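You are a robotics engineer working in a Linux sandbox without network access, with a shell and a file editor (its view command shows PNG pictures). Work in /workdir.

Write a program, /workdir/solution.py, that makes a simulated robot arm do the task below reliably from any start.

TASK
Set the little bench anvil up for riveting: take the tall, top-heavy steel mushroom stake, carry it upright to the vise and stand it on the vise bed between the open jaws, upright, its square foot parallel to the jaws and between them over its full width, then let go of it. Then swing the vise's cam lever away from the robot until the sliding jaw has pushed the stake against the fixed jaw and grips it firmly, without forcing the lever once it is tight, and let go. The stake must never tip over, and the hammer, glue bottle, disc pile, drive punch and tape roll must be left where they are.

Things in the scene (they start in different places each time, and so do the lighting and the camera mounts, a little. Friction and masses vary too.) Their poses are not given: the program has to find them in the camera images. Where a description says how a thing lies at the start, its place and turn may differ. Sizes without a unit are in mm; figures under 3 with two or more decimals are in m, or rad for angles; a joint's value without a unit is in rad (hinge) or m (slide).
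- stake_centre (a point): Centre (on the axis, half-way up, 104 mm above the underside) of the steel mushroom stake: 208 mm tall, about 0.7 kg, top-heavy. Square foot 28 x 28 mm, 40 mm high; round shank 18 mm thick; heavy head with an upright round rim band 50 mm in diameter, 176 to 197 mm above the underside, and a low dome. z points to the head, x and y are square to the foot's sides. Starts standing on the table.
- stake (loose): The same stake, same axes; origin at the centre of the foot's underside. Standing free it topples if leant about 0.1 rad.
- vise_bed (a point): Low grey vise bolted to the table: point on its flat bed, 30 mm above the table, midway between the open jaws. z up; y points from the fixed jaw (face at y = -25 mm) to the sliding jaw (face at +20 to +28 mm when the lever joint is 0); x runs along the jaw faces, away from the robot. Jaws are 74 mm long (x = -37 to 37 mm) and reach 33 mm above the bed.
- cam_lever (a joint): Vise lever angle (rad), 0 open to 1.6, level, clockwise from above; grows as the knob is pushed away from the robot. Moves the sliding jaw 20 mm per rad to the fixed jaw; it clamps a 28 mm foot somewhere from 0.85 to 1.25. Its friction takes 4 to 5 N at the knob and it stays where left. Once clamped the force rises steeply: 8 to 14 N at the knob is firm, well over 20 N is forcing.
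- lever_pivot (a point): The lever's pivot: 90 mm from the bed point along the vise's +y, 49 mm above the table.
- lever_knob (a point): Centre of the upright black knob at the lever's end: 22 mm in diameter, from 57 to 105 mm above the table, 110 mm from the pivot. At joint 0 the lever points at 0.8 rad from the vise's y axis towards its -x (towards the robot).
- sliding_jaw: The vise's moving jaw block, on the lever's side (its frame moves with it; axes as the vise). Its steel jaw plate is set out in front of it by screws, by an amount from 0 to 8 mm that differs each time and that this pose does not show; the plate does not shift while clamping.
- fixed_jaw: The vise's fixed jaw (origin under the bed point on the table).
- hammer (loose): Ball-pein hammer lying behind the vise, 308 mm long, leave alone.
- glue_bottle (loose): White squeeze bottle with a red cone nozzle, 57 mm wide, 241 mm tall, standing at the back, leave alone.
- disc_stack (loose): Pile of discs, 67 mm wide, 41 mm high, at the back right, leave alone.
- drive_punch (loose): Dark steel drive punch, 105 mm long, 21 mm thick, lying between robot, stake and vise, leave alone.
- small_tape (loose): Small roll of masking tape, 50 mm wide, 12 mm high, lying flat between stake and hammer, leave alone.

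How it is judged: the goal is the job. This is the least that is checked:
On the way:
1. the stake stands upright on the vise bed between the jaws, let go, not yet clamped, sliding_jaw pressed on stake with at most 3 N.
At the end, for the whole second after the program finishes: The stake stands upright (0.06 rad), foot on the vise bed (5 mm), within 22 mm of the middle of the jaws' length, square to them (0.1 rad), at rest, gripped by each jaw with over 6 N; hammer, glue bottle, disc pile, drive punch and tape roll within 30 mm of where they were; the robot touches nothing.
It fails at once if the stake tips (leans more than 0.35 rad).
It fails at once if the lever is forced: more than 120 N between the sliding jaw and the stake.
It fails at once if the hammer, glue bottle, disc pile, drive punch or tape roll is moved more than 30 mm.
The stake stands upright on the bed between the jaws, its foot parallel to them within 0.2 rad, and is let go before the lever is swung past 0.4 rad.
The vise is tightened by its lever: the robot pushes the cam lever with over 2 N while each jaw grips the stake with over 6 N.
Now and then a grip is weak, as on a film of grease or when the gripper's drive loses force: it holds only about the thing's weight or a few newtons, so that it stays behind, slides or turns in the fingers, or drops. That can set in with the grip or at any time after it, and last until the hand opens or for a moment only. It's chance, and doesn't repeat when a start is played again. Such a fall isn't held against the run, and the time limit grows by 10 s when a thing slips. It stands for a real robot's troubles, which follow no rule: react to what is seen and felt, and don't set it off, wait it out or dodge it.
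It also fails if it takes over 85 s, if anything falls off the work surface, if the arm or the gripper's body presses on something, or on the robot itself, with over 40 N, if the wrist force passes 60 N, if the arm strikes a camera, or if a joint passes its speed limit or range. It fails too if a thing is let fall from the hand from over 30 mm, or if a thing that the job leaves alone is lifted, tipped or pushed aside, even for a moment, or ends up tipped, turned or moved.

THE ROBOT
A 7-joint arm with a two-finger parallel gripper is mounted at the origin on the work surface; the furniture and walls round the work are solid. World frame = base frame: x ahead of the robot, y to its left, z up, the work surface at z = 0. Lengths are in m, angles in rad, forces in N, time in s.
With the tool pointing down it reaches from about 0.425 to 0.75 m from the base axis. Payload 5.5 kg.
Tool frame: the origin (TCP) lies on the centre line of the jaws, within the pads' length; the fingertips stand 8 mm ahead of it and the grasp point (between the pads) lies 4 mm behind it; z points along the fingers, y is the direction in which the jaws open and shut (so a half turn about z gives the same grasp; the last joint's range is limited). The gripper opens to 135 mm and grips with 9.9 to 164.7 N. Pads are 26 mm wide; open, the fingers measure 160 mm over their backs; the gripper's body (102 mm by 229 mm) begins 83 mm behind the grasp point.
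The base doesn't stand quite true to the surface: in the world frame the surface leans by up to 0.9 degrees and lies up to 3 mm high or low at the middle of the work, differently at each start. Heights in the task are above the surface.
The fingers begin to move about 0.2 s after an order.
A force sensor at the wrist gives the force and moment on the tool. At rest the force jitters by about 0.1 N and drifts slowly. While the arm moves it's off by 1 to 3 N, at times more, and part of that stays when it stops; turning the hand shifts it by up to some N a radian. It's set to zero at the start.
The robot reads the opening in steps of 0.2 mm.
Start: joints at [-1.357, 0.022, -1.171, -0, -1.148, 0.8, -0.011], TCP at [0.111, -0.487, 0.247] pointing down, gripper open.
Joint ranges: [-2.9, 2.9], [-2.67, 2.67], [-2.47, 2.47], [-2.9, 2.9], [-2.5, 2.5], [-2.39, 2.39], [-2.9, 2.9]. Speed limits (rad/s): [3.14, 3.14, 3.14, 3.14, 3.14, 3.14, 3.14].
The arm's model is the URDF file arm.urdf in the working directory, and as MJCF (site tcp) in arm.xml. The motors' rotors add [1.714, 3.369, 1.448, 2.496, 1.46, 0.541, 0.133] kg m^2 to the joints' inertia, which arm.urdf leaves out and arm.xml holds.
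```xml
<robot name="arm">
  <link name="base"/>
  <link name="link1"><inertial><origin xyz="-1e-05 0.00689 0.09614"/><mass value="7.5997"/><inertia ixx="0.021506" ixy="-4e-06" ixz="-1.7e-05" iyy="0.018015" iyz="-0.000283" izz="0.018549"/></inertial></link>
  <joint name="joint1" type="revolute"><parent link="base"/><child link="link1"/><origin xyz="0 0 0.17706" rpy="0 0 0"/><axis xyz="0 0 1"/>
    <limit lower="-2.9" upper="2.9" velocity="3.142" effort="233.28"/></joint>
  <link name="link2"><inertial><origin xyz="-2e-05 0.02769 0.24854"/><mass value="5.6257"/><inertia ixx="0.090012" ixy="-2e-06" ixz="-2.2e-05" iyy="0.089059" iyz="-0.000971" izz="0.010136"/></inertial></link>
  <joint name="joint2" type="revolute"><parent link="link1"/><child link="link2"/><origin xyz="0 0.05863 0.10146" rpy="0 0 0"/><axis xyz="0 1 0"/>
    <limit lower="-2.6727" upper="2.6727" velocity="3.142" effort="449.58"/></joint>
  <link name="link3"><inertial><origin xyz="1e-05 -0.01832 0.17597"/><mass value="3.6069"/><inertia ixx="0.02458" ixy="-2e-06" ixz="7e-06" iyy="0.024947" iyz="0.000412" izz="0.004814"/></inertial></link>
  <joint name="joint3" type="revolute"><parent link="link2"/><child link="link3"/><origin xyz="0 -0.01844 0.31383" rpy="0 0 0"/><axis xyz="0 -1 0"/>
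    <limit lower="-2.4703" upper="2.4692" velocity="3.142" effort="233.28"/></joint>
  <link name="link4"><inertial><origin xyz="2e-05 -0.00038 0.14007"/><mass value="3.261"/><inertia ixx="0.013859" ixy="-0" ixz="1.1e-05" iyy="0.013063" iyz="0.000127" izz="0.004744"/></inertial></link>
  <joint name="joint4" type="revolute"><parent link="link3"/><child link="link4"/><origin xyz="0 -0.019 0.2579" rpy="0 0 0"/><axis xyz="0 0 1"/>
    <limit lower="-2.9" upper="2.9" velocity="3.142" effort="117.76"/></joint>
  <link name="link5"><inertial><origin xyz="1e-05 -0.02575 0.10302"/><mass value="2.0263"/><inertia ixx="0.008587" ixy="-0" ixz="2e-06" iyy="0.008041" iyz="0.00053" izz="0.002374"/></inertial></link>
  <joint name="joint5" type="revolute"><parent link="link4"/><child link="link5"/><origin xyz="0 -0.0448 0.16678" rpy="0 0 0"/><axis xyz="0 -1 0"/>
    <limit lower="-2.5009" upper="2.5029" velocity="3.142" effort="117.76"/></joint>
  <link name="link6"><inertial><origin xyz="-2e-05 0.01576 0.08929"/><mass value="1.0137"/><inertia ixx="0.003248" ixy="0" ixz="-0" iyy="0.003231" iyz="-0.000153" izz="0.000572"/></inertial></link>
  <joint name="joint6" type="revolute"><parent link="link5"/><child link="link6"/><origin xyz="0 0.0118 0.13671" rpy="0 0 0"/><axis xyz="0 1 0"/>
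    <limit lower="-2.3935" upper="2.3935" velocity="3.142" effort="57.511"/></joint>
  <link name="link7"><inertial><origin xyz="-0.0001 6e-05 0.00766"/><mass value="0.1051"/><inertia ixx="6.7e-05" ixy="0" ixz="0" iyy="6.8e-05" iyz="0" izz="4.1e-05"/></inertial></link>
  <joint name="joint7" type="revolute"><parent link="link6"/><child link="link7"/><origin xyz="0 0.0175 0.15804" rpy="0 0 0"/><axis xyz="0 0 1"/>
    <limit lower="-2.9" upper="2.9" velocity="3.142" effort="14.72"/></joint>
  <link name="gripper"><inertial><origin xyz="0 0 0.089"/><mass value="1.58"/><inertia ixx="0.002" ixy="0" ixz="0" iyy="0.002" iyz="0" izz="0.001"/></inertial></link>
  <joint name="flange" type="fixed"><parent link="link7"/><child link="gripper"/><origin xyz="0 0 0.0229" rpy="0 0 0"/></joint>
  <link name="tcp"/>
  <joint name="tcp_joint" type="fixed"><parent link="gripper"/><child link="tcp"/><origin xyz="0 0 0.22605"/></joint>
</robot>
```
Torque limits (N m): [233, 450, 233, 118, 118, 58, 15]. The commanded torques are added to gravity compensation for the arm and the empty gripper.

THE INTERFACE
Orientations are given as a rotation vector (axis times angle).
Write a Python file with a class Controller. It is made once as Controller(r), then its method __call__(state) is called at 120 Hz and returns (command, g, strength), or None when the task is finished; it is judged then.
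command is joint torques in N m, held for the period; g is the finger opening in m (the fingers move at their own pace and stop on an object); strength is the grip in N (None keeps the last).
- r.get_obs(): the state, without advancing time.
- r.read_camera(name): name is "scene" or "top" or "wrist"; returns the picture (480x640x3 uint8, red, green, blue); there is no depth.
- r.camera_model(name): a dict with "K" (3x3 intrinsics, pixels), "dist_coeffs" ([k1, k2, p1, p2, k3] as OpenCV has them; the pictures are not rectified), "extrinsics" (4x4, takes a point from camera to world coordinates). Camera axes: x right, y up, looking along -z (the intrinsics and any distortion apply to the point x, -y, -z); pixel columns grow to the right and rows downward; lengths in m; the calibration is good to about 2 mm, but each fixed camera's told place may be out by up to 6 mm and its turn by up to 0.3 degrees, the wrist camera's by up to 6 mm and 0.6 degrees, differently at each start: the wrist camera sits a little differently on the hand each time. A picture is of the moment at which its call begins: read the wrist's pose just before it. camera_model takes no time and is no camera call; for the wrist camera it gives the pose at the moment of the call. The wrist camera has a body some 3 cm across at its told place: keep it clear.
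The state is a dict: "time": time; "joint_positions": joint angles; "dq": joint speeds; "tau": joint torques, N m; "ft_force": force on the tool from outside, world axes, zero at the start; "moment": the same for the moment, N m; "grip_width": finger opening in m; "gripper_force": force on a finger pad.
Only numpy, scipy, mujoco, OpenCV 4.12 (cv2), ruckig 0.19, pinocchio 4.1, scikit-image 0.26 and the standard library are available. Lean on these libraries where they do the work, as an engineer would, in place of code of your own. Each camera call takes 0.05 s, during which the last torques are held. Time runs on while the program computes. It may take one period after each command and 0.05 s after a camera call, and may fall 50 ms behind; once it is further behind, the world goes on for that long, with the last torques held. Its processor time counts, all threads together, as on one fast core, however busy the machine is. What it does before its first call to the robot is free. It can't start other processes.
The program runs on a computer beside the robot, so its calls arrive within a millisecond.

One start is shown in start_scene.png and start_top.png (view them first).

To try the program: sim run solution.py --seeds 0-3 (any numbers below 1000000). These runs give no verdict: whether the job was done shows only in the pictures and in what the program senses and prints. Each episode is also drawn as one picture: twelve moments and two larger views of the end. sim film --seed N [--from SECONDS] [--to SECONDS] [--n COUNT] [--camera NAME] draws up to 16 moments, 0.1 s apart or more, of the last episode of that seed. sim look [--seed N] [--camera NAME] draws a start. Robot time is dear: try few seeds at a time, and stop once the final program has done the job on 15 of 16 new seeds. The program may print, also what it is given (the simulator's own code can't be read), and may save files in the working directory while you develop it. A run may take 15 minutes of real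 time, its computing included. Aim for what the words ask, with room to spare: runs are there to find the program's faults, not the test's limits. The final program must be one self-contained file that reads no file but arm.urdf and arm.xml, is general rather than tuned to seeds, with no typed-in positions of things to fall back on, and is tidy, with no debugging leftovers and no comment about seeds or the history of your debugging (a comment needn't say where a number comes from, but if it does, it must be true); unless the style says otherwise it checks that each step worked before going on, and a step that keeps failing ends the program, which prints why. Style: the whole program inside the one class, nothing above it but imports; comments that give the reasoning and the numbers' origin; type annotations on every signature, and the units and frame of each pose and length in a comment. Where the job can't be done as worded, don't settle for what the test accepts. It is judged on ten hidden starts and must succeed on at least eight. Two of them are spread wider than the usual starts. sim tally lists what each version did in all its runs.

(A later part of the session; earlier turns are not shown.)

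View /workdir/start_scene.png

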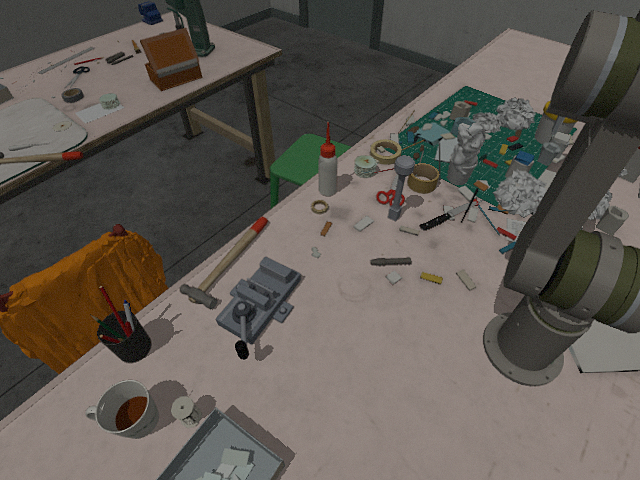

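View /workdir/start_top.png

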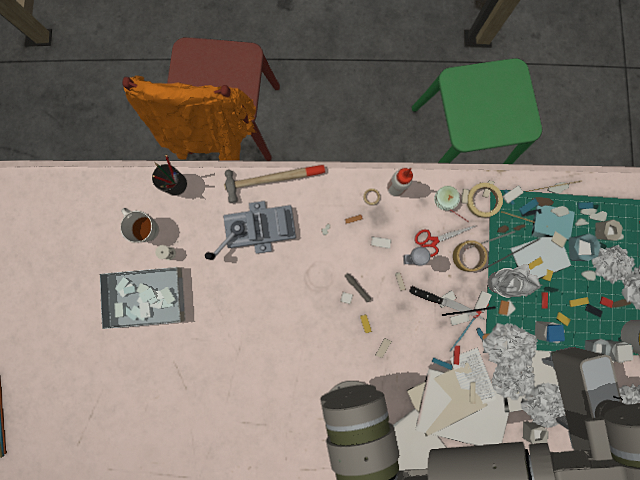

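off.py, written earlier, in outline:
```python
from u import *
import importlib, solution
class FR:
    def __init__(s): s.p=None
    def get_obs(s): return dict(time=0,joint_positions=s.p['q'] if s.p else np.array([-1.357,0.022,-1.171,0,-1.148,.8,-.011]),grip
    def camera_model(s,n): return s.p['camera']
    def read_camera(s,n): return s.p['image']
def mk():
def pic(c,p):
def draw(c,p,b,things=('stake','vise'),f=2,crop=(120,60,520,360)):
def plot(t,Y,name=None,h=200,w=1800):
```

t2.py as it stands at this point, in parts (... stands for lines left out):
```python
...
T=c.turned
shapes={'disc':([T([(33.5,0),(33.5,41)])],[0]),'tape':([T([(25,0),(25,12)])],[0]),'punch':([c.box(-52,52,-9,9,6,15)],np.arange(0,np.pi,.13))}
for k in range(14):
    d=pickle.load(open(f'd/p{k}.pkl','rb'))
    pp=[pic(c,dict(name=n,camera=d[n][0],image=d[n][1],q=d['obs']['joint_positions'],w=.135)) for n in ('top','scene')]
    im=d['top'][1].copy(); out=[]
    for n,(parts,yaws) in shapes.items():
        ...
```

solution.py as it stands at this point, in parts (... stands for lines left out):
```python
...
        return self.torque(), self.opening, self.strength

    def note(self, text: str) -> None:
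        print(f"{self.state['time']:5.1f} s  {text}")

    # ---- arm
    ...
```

```bash
cd /workdir; cat > solution.py <<'E'
from collections import deque
from typing import Any, Callable, Generator, Sequence

import cv2
import mujoco
import numpy as np
from ruckig import ControlInterface, InputParameter, OutputParameter, Result, Ruckig
from scipy.interpolate import CubicSpline
from scipy.ndimage import gaussian_filter1d, maximum_filter
from scipy.optimize import least_squares
from scipy.spatial.transform import Rotation
from skimage.graph import route_through_array


class Controller:
    """Stands the mushroom stake in the vise and clamps it.

    The fixed cameras find the things roughly by their outlines. Six wrist pictures then fix the
    stake, the vise, the table's lean and the wrist camera's own mount together. The stake is
    taken from above by its rim band, carried low and slid into the jaws from their open end, and
    the lever is pushed with one pad until the wrist feels it go tight.

    Lengths are in m, angles in rad, forces in N, and the frame is the world's, unless a comment
    says otherwise. A hand pose is (x, y, z, yaw, tilt) of the TCP: at yaw = tilt = 0 the fingers
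    point down with the camera on the robot's side, and a negative tilt swings them away from the
    camera's side. The job is a generator that yields once per control period.
    """

    class Failed(Exception):
        """A step cannot be made to work; the program ends and prints why."""

    class Slipped(Exception):
        """The stake is no longer held as it was taken; it is put down and taken afresh."""

    Steps = Generator[None, None, Any]
    Parts = list[np.ndarray]  # a shape: the corners (n x 3, m) of each of its convex parts
    Camera = dict[str, np.ndarray]
    Picture = dict[str, Any]
    View = tuple[str, Picture]  # which thing ("stake" or "vise") to look for in which picture

    DT = 1 / 120  # s
    # Joint friction, fitted to the torques of free motions of this arm: dry (N m), viscous
    # (N m s/rad), and dry friction per N m of gravity load.
    COULOMB = np.array([11.4, 27.2, 11.9, 7.9, 5.2, 4.7, 0.9])
    VISCOUS = np.array([5.5, 15.2, 6.1, 6.9, 3.7, 1.9, 0.5])
    LOAD_FRICTION = 0.09
    OMEGA = 35.0  # rad/s, servo bandwidth: a twentieth of the control rate

    # Places in the vector `belief`, which holds all that the pictures are fitted with.
    MOUNT = slice(0, 6)  # wrist camera's error: shift (m) and rotation vector, camera frame
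    TABLE = slice(6, 9)  # surface: height (m) at x = 0.55 m, y = 0, and slopes along x and y
    VISE = slice(9, 12)  # bed point: x, y (m, world), yaw
    STAKE = slice(13, 19)  # rim band's centre: x, y (m, world), yaw, height over the table (m), leans
    VISE_YAW, LEVER, STAKE_YAW, STAKE_HEIGHT = 11, 12, 15, 16
    STAKE_XY, STAKE_LEAN = slice(13, 15), slice(17, 19)

    BAND = 0.187  # m over the stake's underside: middle of the rim band
    BED = 0.030  # m over the table
    # m, TCP over the stake's underside. The band then lies at the top of the 55 mm long pads and
    # can slide 50 mm before it leaves them...
    GRIP_HEIGHT = 0.155
    # ...so from this height (m, foot over the table; 7 mm over the bed, 16 mm over the punch) a
    # slipping stake lands with its head still between the pads.
    CARRY_HEIGHT = 0.037
    CLEAR = 0.29  # m, TCP height at which the fingertips pass 40 mm over the 241 mm bottle
    GRIP = 40.0  # N, several times the stake's weight
    WEIGHT = 6.9  # N, the 0.7 kg stake
    SEEN = 0.45  # least outline score (0 to 1) that counts as seen; good wrist views give about 0.8

    def __init__(self, r: Any) -> None:
        cv2.setNumThreads(1)
        self.r = r
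        self.model = mujoco.MjModel.from_xml_path("arm.xml")
        self.model.opt.disableflags |= mujoco.mjtDisableBit.mjDSBL_CONSTRAINT
        self.data = mujoco.MjData(self.model)

        # Shapes in mm, each in its own frame (the vise's origin is on the table under the bed
        # point). Sizes that the task does not give were measured in camera pictures.
        self.stake_parts = [self.box(-14, 14, -14, 14, 0, 40),
                            self.turned([(13.5, 40), (9, 50)]),
                            self.turned([(9, 40), (9, 170)]),
                            self.turned([(9, 158), (25, 176), (25, 197), (21, 203), (8, 208)])]
        self.vise_parts = [self.box(-50, 50, -73, 133, 0, 30, 2.5),
                           self.box(-78, 78, 5, 55, 0, 12, 2.5),
                           self.box(-40, 40, -53, -25, 30, 63, 2.5)]
        self.knob_part = self.turned([(11, 57), (11, 105)])
        self.bottle_parts = [self.turned([(28.5, 0), (28.5, 135), (22, 148)]),
                             self.turned([(20, 148), (20, 172)]),
                             self.turned([(7, 172), (2, 241)])]

        self.belief = np.zeros(19)
        self.bottle = np.zeros(2)  # x, y (m, world)
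        # Things to steer round: a point's x, y and the radius about it (m, world), and whether
        # the thing is too tall to carry the stake over.
        self.obstacles: list[tuple[np.ndarray, float, bool]] = []
        self.in_hand = np.eye(4)  # the held stake's frame in the tool frame (m)
        self.grip_width = 0.0  # m, as read when the stake was taken
        self.unloaded = np.zeros(3)  # N, world: wrist reading with the hand empty
        self.hanging = np.zeros(3)  # N, world: wrist reading with the stake hanging

        self.state = r.get_obs()
        joints = np.array(self.state["joint_positions"])
        tool = self.kinematics(joints)[0]
        self.pose = np.r_[tool[:3, 3], np.arctan2(-tool[1, 0], -tool[0, 0]), 0.0]  # commanded hand pose
        self.q_ref, self.v_ref = self.solve(self.pose, joints, 10), np.zeros(7)
        self.payload = 0.0  # N
        self.resting = False
        self.opening, self.strength = 0.135, self.GRIP  # m, N
        self.forces = deque([np.zeros(3)], maxlen=24)
        self.steps = self.job()

    def __call__(self, state: dict[str, Any]) -> tuple[np.ndarray, float, float] | None:
        self.state = state
        self.forces.append(np.array(state["ft_force"]))
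        try:
            next(self.steps)
        except StopIteration:
            return None
        except self.Failed as why:
            self.say(f"giving up: {why}")
            return None
        return self.torque(), self.opening, self.strength

    def say(self, text: str) -> None:
        print(f"{self.state['time']:5.1f} s  {text}")

    # ------------------------------------------------------------------ the job

    def job(self) -> Steps:
        yield from self.survey()
        yield from self.measure()
        for _ in range(5):
            try:
                yield from self.pick()
                yield from self.carry()
                yield from self.stand()
            except self.Slipped as how:
                self.say(f"putting the stake down: {how}")
                yield from self.put_down()
            yield from self.let_go()
            yield from self.find_again()
            if self.seated():
                break
        else:
            raise self.Failed("the stake would not stand between the jaws in five tries")
        yield from self.clamp()
        yield from self.inspect()

    def survey(self) -> Steps:
        """Finds everything to about 1 cm with the two fixed cameras."""
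        pictures = [(yield from self.snap("top")), (yield from self.snap("scene"))]
        yield from self.rest()
        no_turn = np.zeros(1)
        vise = self.vise_parts + [self.knob_part + self.knob(0.06)]
        found = {}
        for name, parts, yaws in (("stake", self.stake_parts, no_turn),
                                  ("bottle", self.bottle_parts, no_turn),
                                  ("vise", vise, np.arange(-0.8, 0.81, 0.1))):
            matches = self.search(pictures, parts, yaws, 0.35)
            if not matches:
                raise self.Failed(f"the fixed cameras do not show the {name}")
            found[name] = matches[0]
        self.belief[self.VISE] = found["vise"]
        self.belief[self.STAKE] = *found["stake"], self.BAND, 0, 0
        self.bottle = found["bottle"][:2]

        # The bench holds look-alikes of the small things (a knife, other rolls), so the few best
        # matches of each are all steered round. The bottle's radius includes room for the fingers.
        discs = self.search(pictures, [self.turned([(33.5, 0), (33.5, 41)])], no_turn, 0.35)
        tapes = self.search(pictures, [self.turned([(25, 0), (25, 12)])], no_turn, 0.55)
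        punches = self.search(pictures, [self.box(-52, 52, -9, 9, 6, 15)], np.arange(0, np.pi, 0.16), 0.65)
        self.obstacles = [(self.bottle, 0.055, True)]
        self.obstacles += [(at[:2], 0.034, True) for at in discs]
        self.obstacles += [(at[:2], 0.025, False) for at in tapes[:2]]
        self.obstacles += [(at[:2] + along * np.array([np.cos(at[2]), np.sin(at[2])]), 0.011, False)
                           for at in punches[:3] for along in np.linspace(-0.045, 0.045, 7)]

    def measure(self) -> Steps:
        """Fixes stake and vise to about 1 mm. The hand turns between the pictures, which tells the
        camera's mounting error (it turns with the hand) from the things' places (they do not)."""
        yield from self.move_z(self.CLEAR + 0.02)
        stake, vise = self.stake_point(0.08), self.vise_point([-0.01, 0.06, self.BED])
        yaw = self.belief[self.VISE_YAW]
        plan = [("stake", stake, -1.0, -0.3), ("vise", vise, yaw - 1.0, 0.0), ("vise", vise, yaw + 0.3, -0.2),
                ("vise", vise, yaw + 1.9, 0.0), ("stake", stake, 1.0, -0.3), ("stake", stake, 0.0, -0.3)]
        views = []
        for thing, *how in plan:
            views.append((thing, (yield from self.look(*how))))
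        yield from self.rest()
        spread = np.zeros(19)
        spread[self.MOUNT] = [0.004] * 3 + [0.007] * 3  # the task's bounds: 6 mm and 0.6 degrees
        spread[self.TABLE] = 0.003, 0.01, 0.01  # 3 mm and 0.9 degrees
        spread[self.VISE], spread[self.STAKE_XY] = (0.02, 0.02, 0.1), 0.02
        self.fit(views, spread, 0.025)
        self.sweep(views[1:4], self.LEVER, np.arange(-0.05, 0.4, 0.01))
        self.sweep(views[:1] + views[4:], self.STAKE_YAW, np.arange(-np.pi / 4, np.pi / 4, 0.05))
        spread[self.LEVER], spread[self.STAKE_YAW] = 0.1, 0.3
        scores = self.fit(views, spread, 0.0)
        for name in ("stake", "vise"):
            if np.median([score for score, (thing, _) in zip(scores, views) if thing == name]) < self.SEEN:
                raise self.Failed(f"the wrist camera does not show the {name} where the fixed cameras do")
        self.say(f"stake at {self.stake_point(0)[:2].round(3)}, vise at {self.belief[self.VISE].round(3)}")

    def pick(self) -> Steps:
        """Takes the stake by its rim band, checks that it comes along, and lifts it."""
        head, bed, turn = self.stake_point(self.BAND), self.vise_point([0, 0, self.BED]), self.foot_turn()

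        def room(at: np.ndarray, yaw: float) -> float:
            """Gap (m) between the bottle's axis and the gripper's 102 x 229 mm body."""
            off = Rotation.from_euler("z", -yaw).apply(np.r_[self.bottle - at[:2], 0])[:2]
            return float(np.linalg.norm((np.abs(off) - [0.051, 0.115]).clip(0)))

        # The round head allows any yaw. The body comes down level with the bottle's tip, so keep
        # it clear of that; given that, arrive with the camera looking along the jaws.
        yaw = max(np.linspace(-1.6, 1.6, 33), key=lambda a: min(room(head, a), 0.04) + min(room(bed, a + turn), 0.02)
                  - 0.003 * abs(a + turn - self.belief[self.VISE_YAW]))
        self.opening = 0.08
        yield from self.travel([*head[:2], self.CLEAR, yaw, 0])
        yield from self.descend(head[2] + 0.04, 0.2)
        picture = yield from self.snap("wrist")
        yield from self.rest()
        spread = np.zeros(19)
        spread[self.STAKE_XY] = 0.003
        if self.fit([("stake", picture)], spread, 0.004)[0] < 0.7 * self.SEEN:
            raise self.Failed("the stake is not under the hand")
        yield from self.move(np.r_[self.stake_point(self.BAND)[:2], self.pose[2:]])
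        yield from self.descend(self.stake_point(self.GRIP_HEIGHT)[2], 0.1)
        # The fingers close fast, and a knock at the head rocks the stake: do it in two stages.
        yield from self.fingers(0.058)
        self.unloaded = self.force(12)
        yield from self.fingers(0.0)
        self.grip_width = self.state["grip_width"]
        self.in_hand = np.linalg.inv(self.tool()) @ self.stake_frame(self.belief)
        if abs(self.grip_width - 0.049) > 0.004:
            raise self.Slipped(f"the fingers closed to {1000 * self.grip_width:.0f} mm, not on the rim band")

        floor = self.floor(self.stake_point(0))
        self.payload = self.WEIGHT
        yield from self.move_z(self.pose[2] + 0.005, 0.03, 0.3)
        yield from self.wait(0.25)
        self.hanging = self.force(18)
        if self.unloaded[2] - self.hanging[2] < 0.6 * self.WEIGHT:
            raise self.Slipped("its weight did not come onto the hand")
        rise = self.CARRY_HEIGHT - floor - 0.005
        yield from self.holding(self.move_z(self.pose[2] + rise, 0.06, 0.3, self.slipping))

    def carry(self) -> Steps:
        """Brings the stake over the table to the jaws' open end, and from there in between them."""
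        self.follow_hand()
        yaw = self.pose[3] + self.foot_turn()
        if self.floor(self.stake_point(0)) == 0:
            door = self.hand_over(self.lane(-0.075), self.CARRY_HEIGHT, yaw)
            route, start = self.route(self.pose[:2], door[:2]), self.pose.copy()

            def across(s: float) -> np.ndarray:
                return np.r_[route(s), start[2:] + s * (door - start)[2:]]

            # Slow enough to stop within 1 cm, half the lean that topples a stake that has landed.
            yield from self.holding(self.follow(across, 0.12, 0.3, self.slipping))
            yield from self.check_hang()
            yaw = self.pose[3] + self.foot_turn()
            yield from self.holding(self.move(self.hand_over(self.lane(-0.075), self.CARRY_HEIGHT, yaw),
                                              0.05, 0.3, self.slipping))

            def inward(s: float) -> np.ndarray:
                return self.hand_over(self.lane(-0.075 * (1 - s)), self.CARRY_HEIGHT, yaw)

            yield from self.holding(self.follow(inward, 0.06, 0.3, self.slipping))
        else:
            yield from self.holding(self.move(self.hand_over(self.lane(0), self.CARRY_HEIGHT, yaw),
                                              0.04, 0.3, self.slipping))

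    def stand(self) -> Steps:
        """Lowers the stake until the bed takes its weight."""
        if not (yield from self.lower(self.CARRY_HEIGHT - self.BED + 0.005, 0.012)):
            raise self.Slipped("it did not meet the bed")
        yield from self.straighten()

    def put_down(self) -> Steps:
        """Stands a stake that slipped, or may be about to, on whatever lies under it."""
        yield from self.wait(0.15)
        self.follow_hand()
        if self.state["grip_width"] > 0.035:
            x, y, _ = self.in_vise(self.stake_point(0))
            if -0.066 < x < -0.04 and abs(y) < 0.03:  # half over the bed's edge at x = -50 mm
                aside = self.lane(-0.068 if x < -0.056 else -0.038)
                yield from self.move(self.hand_over(aside, self.CARRY_HEIGHT, self.pose[3]), 0.04, 0.3,
                                     lambda: np.linalg.norm((self.force() - self.unloaded)[:2]) > 12)
                self.follow_hand()
            drop = self.belief[self.STAKE_HEIGHT] - self.BAND - self.floor(self.stake_point(0))
            yield from self.lower(drop + 0.003, 0.03)
            yield from self.straighten()

    def lower(self, depth: float, speed: float) -> Steps:
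        """Goes down by at most `depth` (m) until the hand is rid of the weight; says if it is."""
        landed = yield from self.move_z(self.pose[2] - depth, speed, 0.5,
                                        lambda: self.force()[2] > self.hanging[2] + 0.75 * self.WEIGHT)
        self.payload = 0.0
        return landed

    def straighten(self) -> Steps:
        """Moves the head back over the foot if the stake has landed leaning in the fingers."""
        for _ in range(3):
            self.follow_hand()
            self.belief[self.STAKE_HEIGHT] = self.floor(self.stake_point(0)) + self.BAND
            views = [("stake", (yield from self.snap("wrist")))]
            yield from self.rest()
            spread = np.zeros(19)
            spread[self.STAKE_XY], spread[self.STAKE_LEAN] = 0.003, 0.05
            for lean in (17, 18, 17):
                self.sweep(views, lean, np.linspace(-0.14, 0.14, 29))
            score = self.fit(views, spread, 0.0)[0]
            shift = (self.stake_point(0) - self.stake_point(self.BAND))[:2]
            self.say(f"DBG lean {self.belief[self.STAKE_LEAN].round(3)} {score:.2f}")
            if np.linalg.norm(self.belief[self.STAKE_LEAN]) < 0.04 or score < self.SEEN:
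                return
            self.in_hand = np.linalg.inv(self.tool()) @ self.stake_frame(self.belief)
            yield from self.move(self.pose + np.r_[shift, 0, 0, 0], 0.03, 0.3,
                                 lambda: np.linalg.norm(self.force() - self.unloaded) > 15)

    def let_go(self) -> Steps:
        """Opens a little at first, so that the pads still catch a stake that rocks, then leaves."""
        self.follow_hand()
        self.payload = 0.0
        yield from self.fingers(0.056)
        yield from self.wait(0.3)
        yield from self.fingers(0.08)
        yield from self.move_z(self.CLEAR)

    def find_again(self) -> Steps:
        """Measures the stake afresh where it was let go."""
        self.belief[self.STAKE_LEAN] = 0
        self.belief[self.STAKE_HEIGHT] = self.floor(self.stake_point(0)) + self.BAND
        views = []
        for turn in (-0.35, 0.35):
            views.append(("stake", (yield from self.look(self.stake_point(0.08),
                                                         self.belief[self.VISE_YAW] + turn, -0.3))))
        yield from self.rest()
        spread = np.zeros(19)
        spread[self.STAKE_XY] = 0.02
        self.fit(views, spread, 0.03)
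        # Against the table the foot shows well enough to find any turn; against the grey vise it
        # does not, so there the turn it was carried with is only refined.
        if self.floor(self.stake_point(0)) == 0:
            self.sweep(views, self.STAKE_YAW, np.arange(-np.pi / 4, np.pi / 4, 0.05))
        spread[self.STAKE_YAW] = 0.1
        scores = self.fit(views, spread, 0.0)
        self.say(f"DBG again {np.round(scores, 2)} {self.in_vise(self.stake_point(0)).round(4)} {self.foot_turn():.3f}")
        if max(scores) < self.SEEN:
            raise self.Failed("the stake does not stand where it was let go")

    def seated(self) -> bool:
        """Whether the foot stands square between the jaws, well within their length."""
        x, y, _ = self.in_vise(self.stake_point(0))
        return abs(x) < 0.015 and abs(y) < 0.015 and abs(self.foot_turn()) < 0.13

    def clamp(self) -> Steps:
        """Swings the lever with the knob loose between the fingers: one pad pushes it, square to
        the lever all the way, and the camera's side of the hand faces the pivot."""
        open_yaw = self.belief[self.VISE_YAW] + np.pi / 2 + 0.8
        slack = 0.014 / 0.11  # rad by which the hand leads the lever: (50 - 22) / 2 mm at 110 mm

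        def at(angle: float) -> np.ndarray:
            """Hand pose for a lever angle; the fingertips pass 15 mm over the lever's rod."""
            return np.r_[self.vise_point(self.knob(angle) + [0, 0, 0.078]), open_yaw - angle, 0]

        def hand() -> float:
            return open_yaw - self.pose[3]

        def push(samples: int) -> float:
            """Force (N) on the knob in the direction that tightens."""
            return (self.unloaded - self.force(samples))[:2] @ [np.sin(self.pose[3]), -np.cos(self.pose[3])]

        def swing(goal: float, speed: float, limit: float = np.inf) -> Controller.Steps:
            begin = hand()
            return self.follow(lambda s: at(begin + s * (goal - begin)), speed, 0.5, lambda: push(2) > limit)

        def back_off() -> Controller.Steps:
            """Takes the pad off the knob and zeroes the force, which drifts as the hand turns."""
            yield from swing(hand() - 0.05, 0.06)
            yield from self.wait(0.3)
            self.unloaded = self.force(18)

        start = at(self.belief[self.LEVER])
        self.opening, self.strength = 0.05, 100.0
        yield from self.travel(np.r_[start[:2], self.CLEAR, start[3:]])
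        yield from self.descend(start[2] + 0.045, 0.3)
        yield from self.descend(start[2], 0.05)
        yield from self.wait(0.15)
        self.unloaded = self.force(12)
        # The lever cannot be tight before 0.85 rad, so up to 0.75 it may go briskly.
        if (yield from swing(0.75 + slack, 0.1, 13.0)):
            self.say("the lever is stiff early; going on slowly")
        yield from back_off()
        limit = 12.0  # N; the force sags by 1 to 2 N once the hand has stopped
        for _ in range(4):
            tight = yield from swing(1.45 + slack, 0.03, limit)
            yield from self.wait(0.3)
            pressed, self.belief[self.LEVER] = self.force(18), hand() - slack
            yield from back_off()
            firm = (self.unloaded - pressed)[:2] @ [np.sin(self.pose[3]), -np.cos(self.pose[3])]
            if not tight or firm > 9.0:
                break
            limit = min(limit + 1.0, 14.0)
        self.say(f"lever at {self.belief[self.LEVER]:.2f} rad with {firm:.1f} N on the knob")

        # Rise off the knob, then back along the arc, which keeps the hand in reach and 185 mm
        # or more from the stake.
        yield from self.move_z(self.pose[2] + 0.05)
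        end, low = hand(), self.pose[2]

        def away(s: float) -> np.ndarray:
            pose = at(end + s * (0.3 - end))
            return np.r_[pose[:2], low + s * (self.CLEAR - low), pose[3:]]

        yield from self.follow(away, 0.3, 1.0)
        if not (tight and firm > 8.0 and 0.75 < self.belief[self.LEVER] < 1.35):
            raise self.Failed("the lever did not go tight where a 28 mm foot should stop it")

    def inspect(self) -> Steps:
        """A last look: the stake should now stand upright against the fixed jaw."""
        self.belief[self.STAKE_XY] = self.vise_point([self.in_vise(self.stake_point(0))[0], -0.011, 0])[:2]
        picture = yield from self.look(self.stake_point(0.08), self.belief[self.VISE_YAW] + 0.3, -0.3)
        yield from self.rest()
        spread = np.zeros(19)
        spread[self.STAKE_XY] = 0.01
        score = self.fit([("stake", picture)], spread, 0.015)[0]
        x, y, _ = self.in_vise(self.stake_point(0))
        if score < 0.7 * self.SEEN or abs(x) > 0.022 or abs(y + 0.011) > 0.005:
            raise self.Failed("the lever is tight, but the stake is not seen standing against the fixed jaw")
        self.say(f"done: the stake is clamped at x = {1000 * x:.1f} mm, y = {1000 * y:.1f} mm in the vise")

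    # ------------------------------------------------------------------ holding the stake

    def slipping(self) -> str:
        """What is wrong with the hold, if anything. The force bounds lie above the 3 N by which
        the wrist sensor is off in motion."""
        change = self.force(3) - self.hanging
        if self.state["gripper_force"] < 0.5 * self.GRIP:
            return "the grip has lost its force"
        if abs(self.state["grip_width"] - self.grip_width) > 0.002:
            return "the fingers have moved"
        if change[2] > 3.5:
            return "its weight has left the hand"
        return "it has run into something" if np.linalg.norm(change[:2]) > 6.0 else ""

    def holding(self, motion: Steps) -> Steps:
        trouble = yield from motion
        if trouble:
            raise self.Slipped(trouble)

    def check_hang(self) -> Steps:
        """A slow creep or turn in the fingers cannot be felt, so look before entering the jaws."""
        self.follow_hand()
        expected = self.stake_point(0)
        views = [("stake", (yield from self.snap("wrist")))]
        yield from self.rest()
        self.sweep(views, self.STAKE_HEIGHT, self.belief[self.STAKE_HEIGHT] - np.arange(0, 0.04, 0.002))
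        spread = np.zeros(19)
        spread[self.STAKE] = 0.0005, 0.0005, 0.05, 0.005, 0.03, 0.03
        score = self.fit(views, spread, 0.0)[0]
        moved = self.stake_point(0) - expected
        self.say(f"DBG hang {score:.2f} {moved.round(4)} {self.foot_turn():.3f}")
        if score < 0.7 * self.SEEN or np.abs(moved).max() > 0.004 or abs(self.foot_turn()) > 0.12:
            raise self.Slipped("it no longer hangs as it was taken")
        self.follow_hand()

    def follow_hand(self) -> None:
        """Moves the stake in the belief to where the hand holds it."""
        frame = self.tool() @ self.in_hand
        head = (frame @ [0, 0, self.BAND, 1])[:3]
        table = self.frame(self.belief, *head[:2], 0.0)
        lean = (table[:3, :3].T @ frame[:3, 2])[:2]
        self.belief[self.STAKE] = *head[:2], np.arctan2(frame[1, 0], frame[0, 0]), head[2] - table[2, 3], *lean

    def hand_over(self, spot: np.ndarray, height: float, yaw: float) -> np.ndarray:
        """Hand pose that holds the foot `height` (m) over the table at `spot` (x, y in m, vise frame)."""
        pose = np.r_[self.vise_point([*spot, height]), yaw, 0]
        pose[:3] -= self.attitude(pose) @ self.in_hand[:3, 3]
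        return pose

    def lane(self, x: float) -> np.ndarray:
        """The foot's way into the jaws (x, y in m, vise frame). It runs midway in the narrowest
        gap they can have, and outside them it swerves 10 mm to miss the vise's bolting lug."""
        middle = (-0.025 + 0.020 - 0.020 * self.belief[self.LEVER]) / 2
        return np.array([x, middle - 0.005 * (1 - np.tanh((x + 0.062) / 0.008))])

    def floor(self, point: np.ndarray) -> float:
        """Height (m, over the table) of what lies under a world point: the vise's bed or the table."""
        x, y, _ = self.in_vise(point)
        return self.BED if abs(x) < 0.05 and -0.073 < y < 0.133 else 0.0

    def foot_turn(self) -> float:
        """The least turn that makes the square foot parallel to the jaws."""
        return (self.belief[self.VISE_YAW] - self.belief[self.STAKE_YAW] + np.pi / 4) % (np.pi / 2) - np.pi / 4

    def route(self, start: np.ndarray, goal: np.ndarray) -> CubicSpline:
        """A smooth way (x, y in m, world, over 0..1) on which the stake meets nothing tall and,
        where there is room, has bare table under it to be put down on."""
        cell, corner = 0.005, np.array([0.2, -0.55])
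        cells = corner + cell * np.moveaxis(np.mgrid[:120, :220], 0, -1)
        to_vise = np.linalg.inv(self.frame(self.belief, *self.belief[self.VISE]))[:2]

        def gaps(points: np.ndarray) -> list[tuple[np.ndarray, bool]]:
            """Room (m) between each thing and the foot, whose corners reach 20 mm."""
            local = points @ to_vise[:, :2].T + to_vise[:, 3]
            base = np.linalg.norm((np.abs(local - [0, 0.03]) - [0.05, 0.103]).clip(0), axis=-1)
            lugs = np.linalg.norm((np.abs(local - [0, 0.03]) - [0.078, 0.025]).clip(0), axis=-1)
            return [(base - 0.01, True), (lugs - 0.01, False)] + [
                (np.linalg.norm(points - at, axis=-1) - radius - 0.02, tall) for at, radius, tall in self.obstacles]

        reach = np.linalg.norm(cells, axis=-1)
        cost = 1 + 300 * ((0.33 - reach).clip(0) + (reach - 0.73).clip(0))
        cost += np.max([(100 if tall else 15) * (1 - gap / 0.025).clip(0) ** 2 for gap, tall in gaps(cells)], axis=0)
        ends = [tuple(np.round((point - corner) / cell).astype(int)) for point in (start, goal)]
        points = np.vstack([start, corner + cell * np.array(route_through_array(cost, *ends)[0]), goal])
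        points = gaussian_filter1d(np.pad(points, ((16, 16), (0, 0)), "reflect", reflect_type="odd"),
                                   4, axis=0)[16:-16]
        # Only a thing that the stake already stands against may be closer than touching.
        if any(tall and gap.min() < min(0.0, gap[0]) - 0.003 for gap, tall in gaps(points)):
            raise self.Failed("there is no free way from the stake to the vise")
        run = np.r_[0, np.cumsum(np.linalg.norm(np.diff(points, axis=0), axis=1) + 1e-9)]
        return CubicSpline(run / run[-1], points)

    # ------------------------------------------------------------------ the arm

    def kinematics(self, q: np.ndarray) -> tuple[np.ndarray, np.ndarray]:
        """The tool's frame (4 x 4, m, world) and its 6 x 7 Jacobian."""
        self.data.qpos[:] = q
        mujoco.mj_kinematics(self.model, self.data)
        mujoco.mj_comPos(self.model, self.data)
        frame, jacobian = np.eye(4), np.zeros((6, 7))
        frame[:3, :3], frame[:3, 3] = self.data.site_xmat[0].reshape(3, 3), self.data.site_xpos[0]
        mujoco.mj_jacSite(self.model, self.data, jacobian[:3], jacobian[3:], 0)
        return frame, jacobian

    def tool(self) -> np.ndarray:
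        return self.kinematics(self.state["joint_positions"])[0]

    @staticmethod
    def attitude(pose: np.ndarray) -> np.ndarray:
        return Rotation.from_euler("ZY", [pose[3], np.pi + pose[4]]).as_matrix()

    def solve(self, pose: np.ndarray, q: np.ndarray, rounds: int) -> np.ndarray:
        """Joint angles for a hand pose. The spare freedom is spent on bending joints 3 and 5
        alike, as they are at the start, so that they straighten together only at full reach."""
        goal, posture = self.attitude(pose), 0.1 * np.array([0, 0, 1, 0, -1, 0, 0])
        for _ in range(rounds):
            tool, jacobian = self.kinematics(q)
            error = np.r_[pose[:3] - tool[:3, 3], Rotation.from_matrix(goal @ tool[:3, :3].T).as_rotvec(),
                          -posture @ q]
            rows = np.vstack([jacobian, posture])
            step = np.linalg.solve(rows.T @ rows + 1e-6 * np.eye(7), rows.T @ error)
            q = q + step / max(1.0, np.abs(step).max() / 0.3)
        return q

    def torque(self) -> np.ndarray:
        """Computed torque that tracks `pose`, plus the joints' friction and the payload."""
        q, dq = self.state["joint_positions"], self.state["dq"]
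        q_next = self.solve(self.pose, self.q_ref, 2)
        speed = (q_next - self.q_ref) / self.DT
        accel = np.clip((speed - self.v_ref) / self.DT, -25, 25)
        error = self.q_ref - q
        self.q_ref, self.v_ref = q_next, speed
        load = self.kinematics(q)[1][2] * self.payload
        if self.resting:
            return load
        self.data.qvel[:] = self.data.qacc[:] = 0
        mujoco.mj_inverse(self.model, self.data)
        gravity = self.data.qfrc_inverse.copy()
        self.data.qvel[:] = speed
        self.data.qacc[:] = accel + self.OMEGA ** 2 * error + 1.5 * self.OMEGA * (speed - dq)
        mujoco.mj_inverse(self.model, self.data)
        # Friction is also met in the direction of the error, or a stuck joint would stay short;
        # the small dead band keeps encoder noise from shaking the arm.
        wanted = speed + 8 * (error - error.clip(-1.5e-4, 1.5e-4))
        dry = self.COULOMB + self.LOAD_FRICTION * np.abs(gravity + load)
        return self.data.qfrc_inverse - gravity + load + dry * np.tanh(wanted / 0.008) + self.VISCOUS * speed

    def force(self, samples: int = 2) -> np.ndarray:
        """Mean of the latest wrist force readings (N, world)."""
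        return np.mean(list(self.forces)[-samples:], axis=0)

    def wait(self, seconds: float) -> Steps:
        for _ in range(round(seconds / self.DT)):
            yield

    def rest(self) -> Steps:
        """The last torques are held through a camera call or a long computation. Make them the
        payload's alone; the joints' friction then keeps the arm still."""
        self.resting = True
        yield
        self.resting = False

    def follow(self, path: Callable[[float], np.ndarray], speed: float, accel: float,
               stop: Callable[[], Any] = bool) -> Steps:
        """Runs along `path` (0..1 to hand poses). Brakes hard, and returns what `stop` said, if
        that comes true on the way."""
        poses = np.array([path(s) for s in np.linspace(0, 1, 13)])
        joints = [self.q_ref]
        for pose in poses[1:]:
            joints.append(self.solve(pose, joints[-1], 3))
        missed = np.linalg.norm(self.kinematics(joints[-1])[0][:3, 3] - poses[-1, :3])
        if missed > 0.002 or (np.abs(joints) > self.model.jnt_range[:, 1] - 0.03).any():
            raise self.Failed(f"the hand pose {poses[-1].round(2)} is out of the arm's reach")
        # A joint's radian counts as 0.23 m of way, so 0.45 m/s keeps every joint below 2 rad/s.
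        stride = max(np.linalg.norm(np.diff(poses[:, :3], axis=0), axis=1).max(),
                     0.23 * np.abs(np.diff(joints, axis=0)).max())
        length = max(12 * stride, 1e-6)
        timer, now, out = Ruckig(1, self.DT), InputParameter(1), OutputParameter(1)
        now.current_position, now.target_position = [0.0], [length]
        now.max_velocity, now.max_acceleration, now.max_jerk = [speed], [accel], [8 * accel]
        reason, result = False, Result.Working
        while result == Result.Working:
            if not reason and (reason := stop()):
                now.control_interface = ControlInterface.Velocity
                now.max_acceleration, now.max_jerk = [2.5], [100.0]
            result = timer.update(now, out)
            out.pass_to_input(now)
            self.pose = path(out.new_position[0] / length)
            yield
        return reason

    def move(self, goal: Sequence[float], speed: float = 0.25, accel: float = 1.0,
             stop: Callable[[], Any] = bool) -> Steps:
        """A straight move to the hand pose `goal`."""
        start, way = self.pose.copy(), np.array(goal) - self.pose
        return self.follow(lambda s: start + s * way, speed, accel, stop)

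    def move_z(self, height: float, speed: float = 0.25, accel: float = 1.0,
               stop: Callable[[], Any] = bool) -> Steps:
        return self.move(np.r_[self.pose[:2], height, self.pose[3:]], speed, accel, stop)

    def descend(self, height: float, speed: float) -> Steps:
        """Goes down to `height` (m, world) through what should be free space."""
        before = self.force(12)
        if (yield from self.move_z(height, speed, 1.0, lambda: np.linalg.norm(self.force() - before) > 10)):
            yield from self.move_z(self.pose[2] + 0.03)
            raise self.Failed("the hand met something on its way down")

    def travel(self, goal: Sequence[float]) -> Steps:
        """A quick move above everything to the hand pose `goal`, on an arc round the robot's base."""
        start, end = (np.r_[np.hypot(p[0], p[1]), np.arctan2(p[1], p[0]), p[2:]] for p in (self.pose, goal))

        def arc(s: float) -> np.ndarray:
            radius, bearing, *others = start + s * (end - start)
            return np.r_[radius * np.cos(bearing), radius * np.sin(bearing), others]

        return self.follow(arc, 0.45, 1.5)

    def fingers(self, opening: float) -> Steps:
        """Orders an opening (m) and waits out the fingers' 0.2 s delay and their motion."""
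        self.opening = opening
        yield from self.wait(0.3)
        for _ in range(20):
            before = self.state["grip_width"]
            yield from self.wait(0.1)
            if abs(self.state["grip_width"] - before) < 0.0003:
                return

    # ------------------------------------------------------------------ shapes

    @staticmethod
    def box(x0: float, x1: float, y0: float, y1: float, z0: float, z1: float, bevel: float = 0.0) -> np.ndarray:
        """Corners (m) of a box given in mm, with its top edges bevelled."""
        return np.array([(x, y, z) for z, b in ((z0, 0), (z1 - bevel, 0), (z1, bevel))
                         for x in (x0 + b, x1 - b) for y in (y0 + b, y1 - b)]) / 1000

    @staticmethod
    def turned(profile: list[tuple[float, float]]) -> np.ndarray:
        """Corners (m) of a round body given as (radius, height) pairs in mm."""
        angle = np.arange(24) * np.pi / 12
        return np.vstack([np.c_[r * np.cos(angle), r * np.sin(angle), np.full(24, z)] for r, z in profile]) / 1000

    @staticmethod
    def placed(parts: Parts, frame: np.ndarray) -> Parts:
        return [part @ frame[:3, :3].T + frame[:3, 3] for part in parts]

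    @staticmethod
    def knob(angle: float) -> np.ndarray:
        """The point on the table under the knob (m, vise frame) for a lever angle."""
        return np.array([-0.11 * np.sin(0.8 - angle), 0.09 + 0.11 * np.cos(0.8 - angle), 0.0])

    def frame(self, belief: np.ndarray, x: float, y: float, yaw: float, z: float = 0.0,
              lean_x: float = 0.0, lean_y: float = 0.0) -> np.ndarray:
        """A frame (4 x 4, m, world) `z` over the table at x, y, leant from the table's normal."""
        height, slope_x, slope_y = belief[self.TABLE]
        frame = np.eye(4)
        frame[:3, :3] = (cv2.Rodrigues(np.array([slope_y - lean_y, lean_x - slope_x, 0.0]))[0]
                         @ cv2.Rodrigues(np.array([0.0, 0.0, yaw]))[0])
        frame[:3, 3] = x, y, z + height + slope_x * (x - 0.55) + slope_y * y
        return frame

    def stake_frame(self, belief: np.ndarray) -> np.ndarray:
        """The stake's frame (4 x 4, m, world), with its origin in the foot's underside."""
        frame = self.frame(belief, *belief[self.STAKE])
        frame[:3, 3] -= self.BAND * frame[:3, 2]
        return frame

    def stake_point(self, height: float) -> np.ndarray:
        """The point (m, world) on the stake's axis at `height` over its underside."""
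        return (self.stake_frame(self.belief) @ [0, 0, height, 1])[:3]

    def vise_point(self, point: Sequence[float]) -> np.ndarray:
        """Takes a point (m) from the vise frame to the world."""
        return (self.frame(self.belief, *self.belief[self.VISE]) @ np.r_[point, 1])[:3]

    def in_vise(self, point: np.ndarray) -> np.ndarray:
        """Takes a point (m) from the world to the vise frame."""
        return np.linalg.solve(self.frame(self.belief, *self.belief[self.VISE]), np.r_[point, 1])[:3]

    def shape(self, thing: str, belief: np.ndarray) -> Parts:
        """The stake's or the vise's parts (m, world) according to `belief`."""
        if thing == "stake":
            return self.placed(self.stake_parts, self.stake_frame(belief))
        parts = self.vise_parts + [self.knob_part + self.knob(belief[self.LEVER])]
        return self.placed(parts, self.frame(belief, *belief[self.VISE]))

    # ------------------------------------------------------------------ pictures

    def look(self, target: np.ndarray, yaw: float, tilt: float) -> Steps:
        """A wrist picture from travelling height with `target` (m, world) clear of the fingers."""
        pose = np.r_[0, 0, self.CLEAR, yaw, tilt]
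        rotation = self.attitude(pose)
        lens = (np.linalg.inv(self.tool()) @ self.r.camera_model("wrist")["extrinsics"])[:3, 3]
        eye, sight = rotation @ lens, rotation @ [-0.15, 0.0, 1.0]  # the fingertips lie at -0.42
        pose[:2] = (target - eye - sight * (target[2] - self.CLEAR - eye[2]) / sight[2])[:2]
        pose[:2] *= min(1.0, 0.72 / np.linalg.norm(pose[:2]))  # the arm's reach at this height
        yield from self.travel(pose)
        return (yield from self.snap("wrist"))

    def snap(self, name: str) -> Steps:
        """Takes a picture at rest and turns it into edges. Each pixel holds the colour gradient
        at twice its angle, so that it does not matter which side is the darker, and relative to
        the brightness round it, so that shade and lighting do not matter."""
        yield from self.wait(0.1)
        yield from self.rest()
        picture = {"camera": self.r.camera_model(name), "wrist": name == "wrist"}
        picture["image"] = self.r.read_camera(name)
        light = cv2.GaussianBlur(picture["image"].astype(np.float32), (0, 0), 0.7)
        level = 8 * (cv2.blur(light, (13, 13)) + 25)
        gx, gy = cv2.Sobel(light, -1, 1, 0) / level, cv2.Sobel(light, -1, 0, 1) / level
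        xx, yy, xy = (cv2.transform(a, np.ones((1, 3)) / 3) for a in (gx * gx, gy * gy, gx * gy))
        hidden = np.zeros(xx.shape, np.uint8)
        if picture["wrist"]:
            hidden[345:] = 1  # the gripper's body fills the rows from about 350 down
            half = 500 * self.state["grip_width"]  # mm
            fingers = [self.box(-13, 13, side * half, side * (half + 18), -70, 8) for side in (-1, 1)]
            for finger in self.placed(fingers, self.tool()):
                pixels = self.project(self.seen_from(picture, self.belief), finger)
                cv2.fillConvexPoly(hidden, cv2.convexHull(pixels.astype(np.int32)), 1)
            hidden = cv2.dilate(hidden, np.ones((15, 15), np.uint8))
        picture["hidden"] = hidden
        picture["sharp"] = np.dstack([xx - yy, 2 * xy]) * (1 - hidden)[..., None]
        # Saturating at a step of some 10 % lets a long faint outline beat a short bright one.
        picture["edges"] = picture["sharp"] / (xx + yy + 0.03 ** 2)[..., None]
        picture["soft"] = cv2.GaussianBlur(picture["edges"], (0, 0), 1.2)
        return picture

    def seen_from(self, picture: Picture, belief: np.ndarray) -> Camera:
        """The picture's camera model, with the wrist camera's mounting error put right."""
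        if not picture["wrist"]:
            return picture["camera"]
        mount = np.eye(4)
        mount[:3, 3], mount[:3, :3] = belief[self.MOUNT][:3], cv2.Rodrigues(belief[self.MOUNT][3:])[0]
        return {**picture["camera"], "extrinsics": picture["camera"]["extrinsics"] @ mount}

    @staticmethod
    def project(camera: Camera, points: np.ndarray) -> np.ndarray:
        """Pixels of world points (m). These lenses have radial distortion only, and this is much
        quicker than cv2.projectPoints, which always works out its Jacobian too."""
        pose, lens = camera["extrinsics"], camera["K"]
        local = (points - pose[:3, 3]) @ pose[:3, :3]
        plane = local[:, :2] / local[:, 2:] * [-1, 1]
        r2 = np.minimum((plane ** 2).sum(axis=1, keepdims=True), 2.0)
        k1, k2 = camera["dist_coeffs"][:2]
        return plane * (1 + k1 * r2 + k2 * r2 ** 2) * [lens[0, 0], lens[1, 1]] + lens[:2, 2]

    def outline(self, camera: Camera, parts: Parts,
                spacing: float) -> tuple[Callable[[Parts], np.ndarray], np.ndarray]:
        """Samples a shape's silhouette every `spacing` pixels. Returns a function that gives the
        samples (m, world) on a slightly moved copy of the shape, and their normals in the picture."""
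        pixels = self.project(camera, np.vstack(parts))
        first = np.cumsum([0] + [len(part) for part in parts])
        samples, walls = [], []
        for a, b in zip(first, first[1:]):
            hull = a + cv2.convexHull(pixels[a:b].astype(np.float32), returnPoints=False)[:, 0]
            ahead = np.roll(hull, -1)
            side = pixels[ahead] - pixels[hull]
            length = np.hypot(*side.T) + 1e-9
            normal = np.c_[side[:, 1], -side[:, 0]] / length[:, None]
            run = np.r_[0, np.cumsum(length)]
            at = np.arange(spacing / 2, run[-1], spacing)
            k = np.searchsorted(run, at) - 1
            samples.append((hull[k], ahead[k], ((at - run[k]) / length[k])[:, None], normal[k]))
            walls.append((normal, (normal * pixels[hull]).sum(axis=1)))
        start, end, share, normals = map(np.concatenate, zip(*samples))
        outside = pixels[start] + share * (pixels[end] - pixels[start]) + normals
        free = np.all([(outside @ normal.T > offset).any(axis=1) for normal, offset in walls], axis=0)
        start, end, share = start[free], end[free], share[free]

        def points(moved: Controller.Parts) -> np.ndarray:
            corners = np.vstack(moved)
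            return corners[start] + share * (corners[end] - corners[start])

        return points, normals[free]

    @staticmethod
    def edge_along(edges: np.ndarray, pixels: np.ndarray, normals: np.ndarray) -> np.ndarray:
        """How strong an edge with the given normals lies at each of `pixels` (m x n x 2)."""
        found = cv2.remap(edges, pixels.astype(np.float32), None, cv2.INTER_LINEAR)
        nx, ny = normals.T.astype(np.float32)
        return found[..., 0] * (nx * nx - ny * ny) + found[..., 1] * (2 * nx * ny)

    @staticmethod
    def grid(reach: float, count: int) -> np.ndarray:
        """`count` squared shifts (x, y in m, world) of up to `reach` each way."""
        return np.mgrid[-reach:reach:count * 1j, -reach:reach:count * 1j].reshape(2, -1).T

    def scan(self, picture: Picture, parts: Parts, shifts: np.ndarray, spacing: float = 2.0,
             layer: str = "edges") -> np.ndarray:
        """Outline score (1 is a perfect match) of a shape for each of `shifts` (x, y in m, world).
        What the hand hides is left out of the mean, up to half of the outline."""
        camera = self.seen_from(picture, self.belief)
        points, normals = self.outline(camera, parts, spacing)
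        at = points(parts)
        rate = np.stack([self.project(camera, at + d) - self.project(camera, at - d)
                         for d in 0.01 * np.eye(3)[:2]]).reshape(2, -1) / 0.02
        pixels = self.project(camera, at)
        hidden = cv2.remap(picture["hidden"], pixels[None].astype(np.float32), None, cv2.INTER_NEAREST).mean()
        shifted = pixels + (shifts @ rate).reshape(len(shifts), -1, 2)
        return self.edge_along(picture[layer], shifted, normals).mean(axis=1) / max(1 - hidden, 0.5)

    def search(self, pictures: list[Picture], parts: Parts, yaws: np.ndarray, least: float) -> list[np.ndarray]:
        """Places (x, y in m, yaw; world; best first) where a shape on the table scores over `least`
        in the fixed cameras. All of the table within the arm's reach is tried, in 12 cm tiles."""
        wide, close = self.grid(0.06, 21), self.grid(0.015, 21)
        rough, fine = [], []
        for x in np.arange(0.34, 0.75, 0.12):
            for y in np.arange(-0.36, 0.5, 0.12):
                tile = []
                for yaw in yaws:
                    there = self.placed(parts, self.frame(self.belief, x, y, yaw))
                    score = sum(maximum_filter(self.scan(p, there, wide, 5.0, "soft").reshape(21, 21), 2)
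                                for p in pictures).ravel()
                    tile.append((score.max(), *([x, y] + wide[score.argmax()]), yaw))
                rough.append(max(tile))
        # The cameras may disagree by a centimetre, so each finds its own best shift.
        for _, x, y, yaw in sorted(rough, reverse=True)[:10]:
            for turn in yaw + np.linspace(-0.08, 0.08, 5) if len(yaws) > 1 else yaws:
                there = self.placed(parts, self.frame(self.belief, x, y, turn))
                scores = np.array([self.scan(p, there, close) for p in pictures])
                fine.append((scores.max(axis=1).mean(), *([x, y] + close[scores.argmax(axis=1)].mean(axis=0)), turn))
        places: list[np.ndarray] = []
        for score, *place in sorted(fine, reverse=True):
            if score > least and all(np.linalg.norm(other[:2] - place[:2]) > 0.04 for other in places):
                places.append(np.array(place))
        return places

    def sweep(self, views: list[View], index: int, values: np.ndarray) -> None:
        """Sets one entry of the belief to whichever of `values` matches the pictures best."""
        scores = []
        for self.belief[index] in values:
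            scores.append(sum(self.scan(picture, self.shape(thing, self.belief), self.grid(0.0007, 3), 1.5).max()
                              for thing, picture in views))
        self.belief[index] = values[np.argmax(scores)]

    def fit(self, views: list[View], spread: np.ndarray, reach: float) -> list[float]:
        """Adjusts the belief until the outlines lie on the pictures' edges; returns each view's
        score. `spread` is how far each entry may be off (0 holds it), and `reach` (m) how far each
        outline is first slid over the table to find the edges that belong to it."""
        free, prior = spread > 0, self.belief.copy()
        shifts = self.grid(reach, 41 if reach else 1)
        nudges = [np.r_[shifts[self.scan(picture, self.shape(thing, prior), shifts, 3.0).argmax()], 0]
                  for thing, picture in views]

        def trial(change: np.ndarray) -> np.ndarray:
            belief = prior.copy()
            belief[free] += change * spread[free]
            return belief

        def misfit(change: np.ndarray) -> np.ndarray:
            belief, rows = trial(change), [change]
            shapes = {thing: self.shape(thing, belief) for thing in {thing for thing, _ in views}}
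            for (thing, picture), (points, normals, target, weight) in zip(views, matches):
                pixels = self.project(self.seen_from(picture, belief), points(shapes[thing]))
                miss = ((pixels - target) * normals).sum(axis=1)
                rows.append(0.7 * weight * miss / (1 + (2 * miss / window) ** 2) ** 0.25)  # soft on strays
            return np.concatenate(rows)

        change = np.zeros(free.sum())
        for window in (4.0, 3.0, 2.0, 1.5, 1.5):  # pixels
            matches = [self.match(picture, self.shape(thing, self.belief), nudge, window)
                       for (thing, picture), nudge in zip(views, nudges)]
            nudges = np.zeros((len(views), 3))
            change = least_squares(misfit, change, x_scale="jac", max_nfev=6).x
            self.belief = trial(change)
        return [float(self.scan(picture, self.shape(thing, self.belief), np.zeros((1, 2)))[0])
                for thing, picture in views]

    def match(self, picture: Picture, parts: Parts, nudge: np.ndarray,
              window: float) -> tuple[Callable[[Parts], np.ndarray], np.ndarray, np.ndarray, np.ndarray]:
        """For each outline sample, shifted by `nudge` (m, world): the likeliest edge within about
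        `window` pixels along its normal. Returns samples, normals, the edges' pixels and weights."""
        camera = self.seen_from(picture, self.belief)
        points, normals = self.outline(camera, parts, 2.5)
        pixels = self.project(camera, points(parts) + nudge)
        steps = np.linspace(-2, 2, 41)[:, None] * window
        profile = self.edge_along(picture["sharp"], pixels + steps[..., None] * normals, normals).clip(1e-12)
        peak = (profile >= np.roll(profile, 1, 0)) & (profile >= np.roll(profile, -1, 0))
        worth = peak * profile / (profile + 0.02 ** 2) * np.exp(-0.5 * (steps / window) ** 2)
        best, column = worth.argmax(axis=0).clip(3, 37), np.arange(len(pixels))
        near = best + np.arange(-3, 4)[:, None]
        offset = np.average(steps[near, 0], axis=0, weights=profile[near, column])
        return points, normals, pixels + offset[:, None] * normals, worth[best, column]
E
cat > tail.py <<'E'


Base = Controller
class Controller(Base):
    def __init__(s, r):
        s.L=[]; s.P=[]; s.R=None; super().__init__(r)
    def snap(s,name):
        p=yield from super().snap(name)
        s.P.append(dict(t=s.state['time'],name=name,camera=p['camera'],image=p['image'],q=s.state['joint_positions'],w=s.state['grip_width'],belief=s.belief.copy()))
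        if len(s.P)==2:
            import os
            s.tag='%d_%d'%(s.P[0]['camera']['extrinsics'][0,3]*1e4,s.P[0]['camera']['extrinsics'][1,3]*1e4); print('tag',s.tag)
            s.f=open(f'd/s{s.tag}.pkl','wb')
        return p
    def fit(s,*a,**k):
        o=super().fit(*a,**k); s.P[-1]['after']=s.belief.copy()
        if len(o)==6 and a[2]==0: print('   scores',np.round(o,2),'lever %.3f'%s.belief[12],'tab',s.belief[6:9].round(4))
        return o
    sent=0
    def __call__(s,st):
        import pickle,traceback
        try: o=super().__call__(st)
        except Exception: print(traceback.format_exc()); o=None
        s.L.append(np.r_[st['time'],s.pose,s.tool()[:3,3],st['ft_force'],st['moment'],st['grip_width'],st['gripper_force'],s.q_ref,st['joint_positions'],st['dq']])
        if hasattr(s,'f') and (o is None or len(s.L)>=12):
            n=len(s.P) if o is None or st['time']-s.P[-1]['t']>.05 and s.v_ref.any() and np.abs(s.v_ref).max()>.01 else s.sent
            pickle.dump((s.P[s.sent:n],s.L,s.obstacles if o is None else None),s.f); s.f.flush(); s.sent=n; s.L=[]
        return o
E
cat >> off.py <<'E'
def load(tag):
    f=open(f'd/s{tag}.pkl','rb'); P=[];L=[];ob=None
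    while True:
        try: p,l,o=pickle.load(f)
        except Exception: break
        P+=p;L+=l;ob=o or ob
    return P,np.array(L),ob
E
sed -i "s/w=.135)) for n/w=.135)) for n/" t2.py
cat > t3.py <<'E'
from off import *
import time,glob
ims=[]
for k in range(14):
    d=pickle.load(open(f'd/p{k}.pkl','rb')); c=mk()
    pp=[pic(c,dict(name=n,camera=d[n][0],image=d[n][1],q=d['obs']['joint_positions'],w=.135)) for n in ('top','scene')]
    it=iter(pp)
    def snap(n):
        yield
        return next(it)
    c.snap=snap; t=time.time()
    for _ in c.survey(): pass
    t1=time.time(); im=cv2.resize(d['top'][1],None,fx=2,fy=2); cam=d['top'][0]
    for at,r,tall in c.obstacles:
        u=c.project(cam,np.array([[*at,.01]]))[0]*2; cv2.circle(im,tuple(u.astype(int).tolist()),int(r*690),(255,0,0) if tall else (0,0,255))
    R=c.route(c.stake_point(0)[:2],c.vise_point([*c.lane(-.075),0])[:2]); p=R(np.linspace(0,1,60))
    print(k,round(t1-t,2),round(time.time()-t1,2),np.linalg.norm(np.diff(p,axis=0),axis=1).sum())
    cv2.polylines(im,[(c.project(cam,np.c_[p,np.zeros(60)])*2).astype('i4')],False,(0,160,0),2)
    ims.append(im[300:700,420:1040])
save('a.png',grid(ims,3))
E
OMP_NUM_THREADS=1 python t3.py
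```

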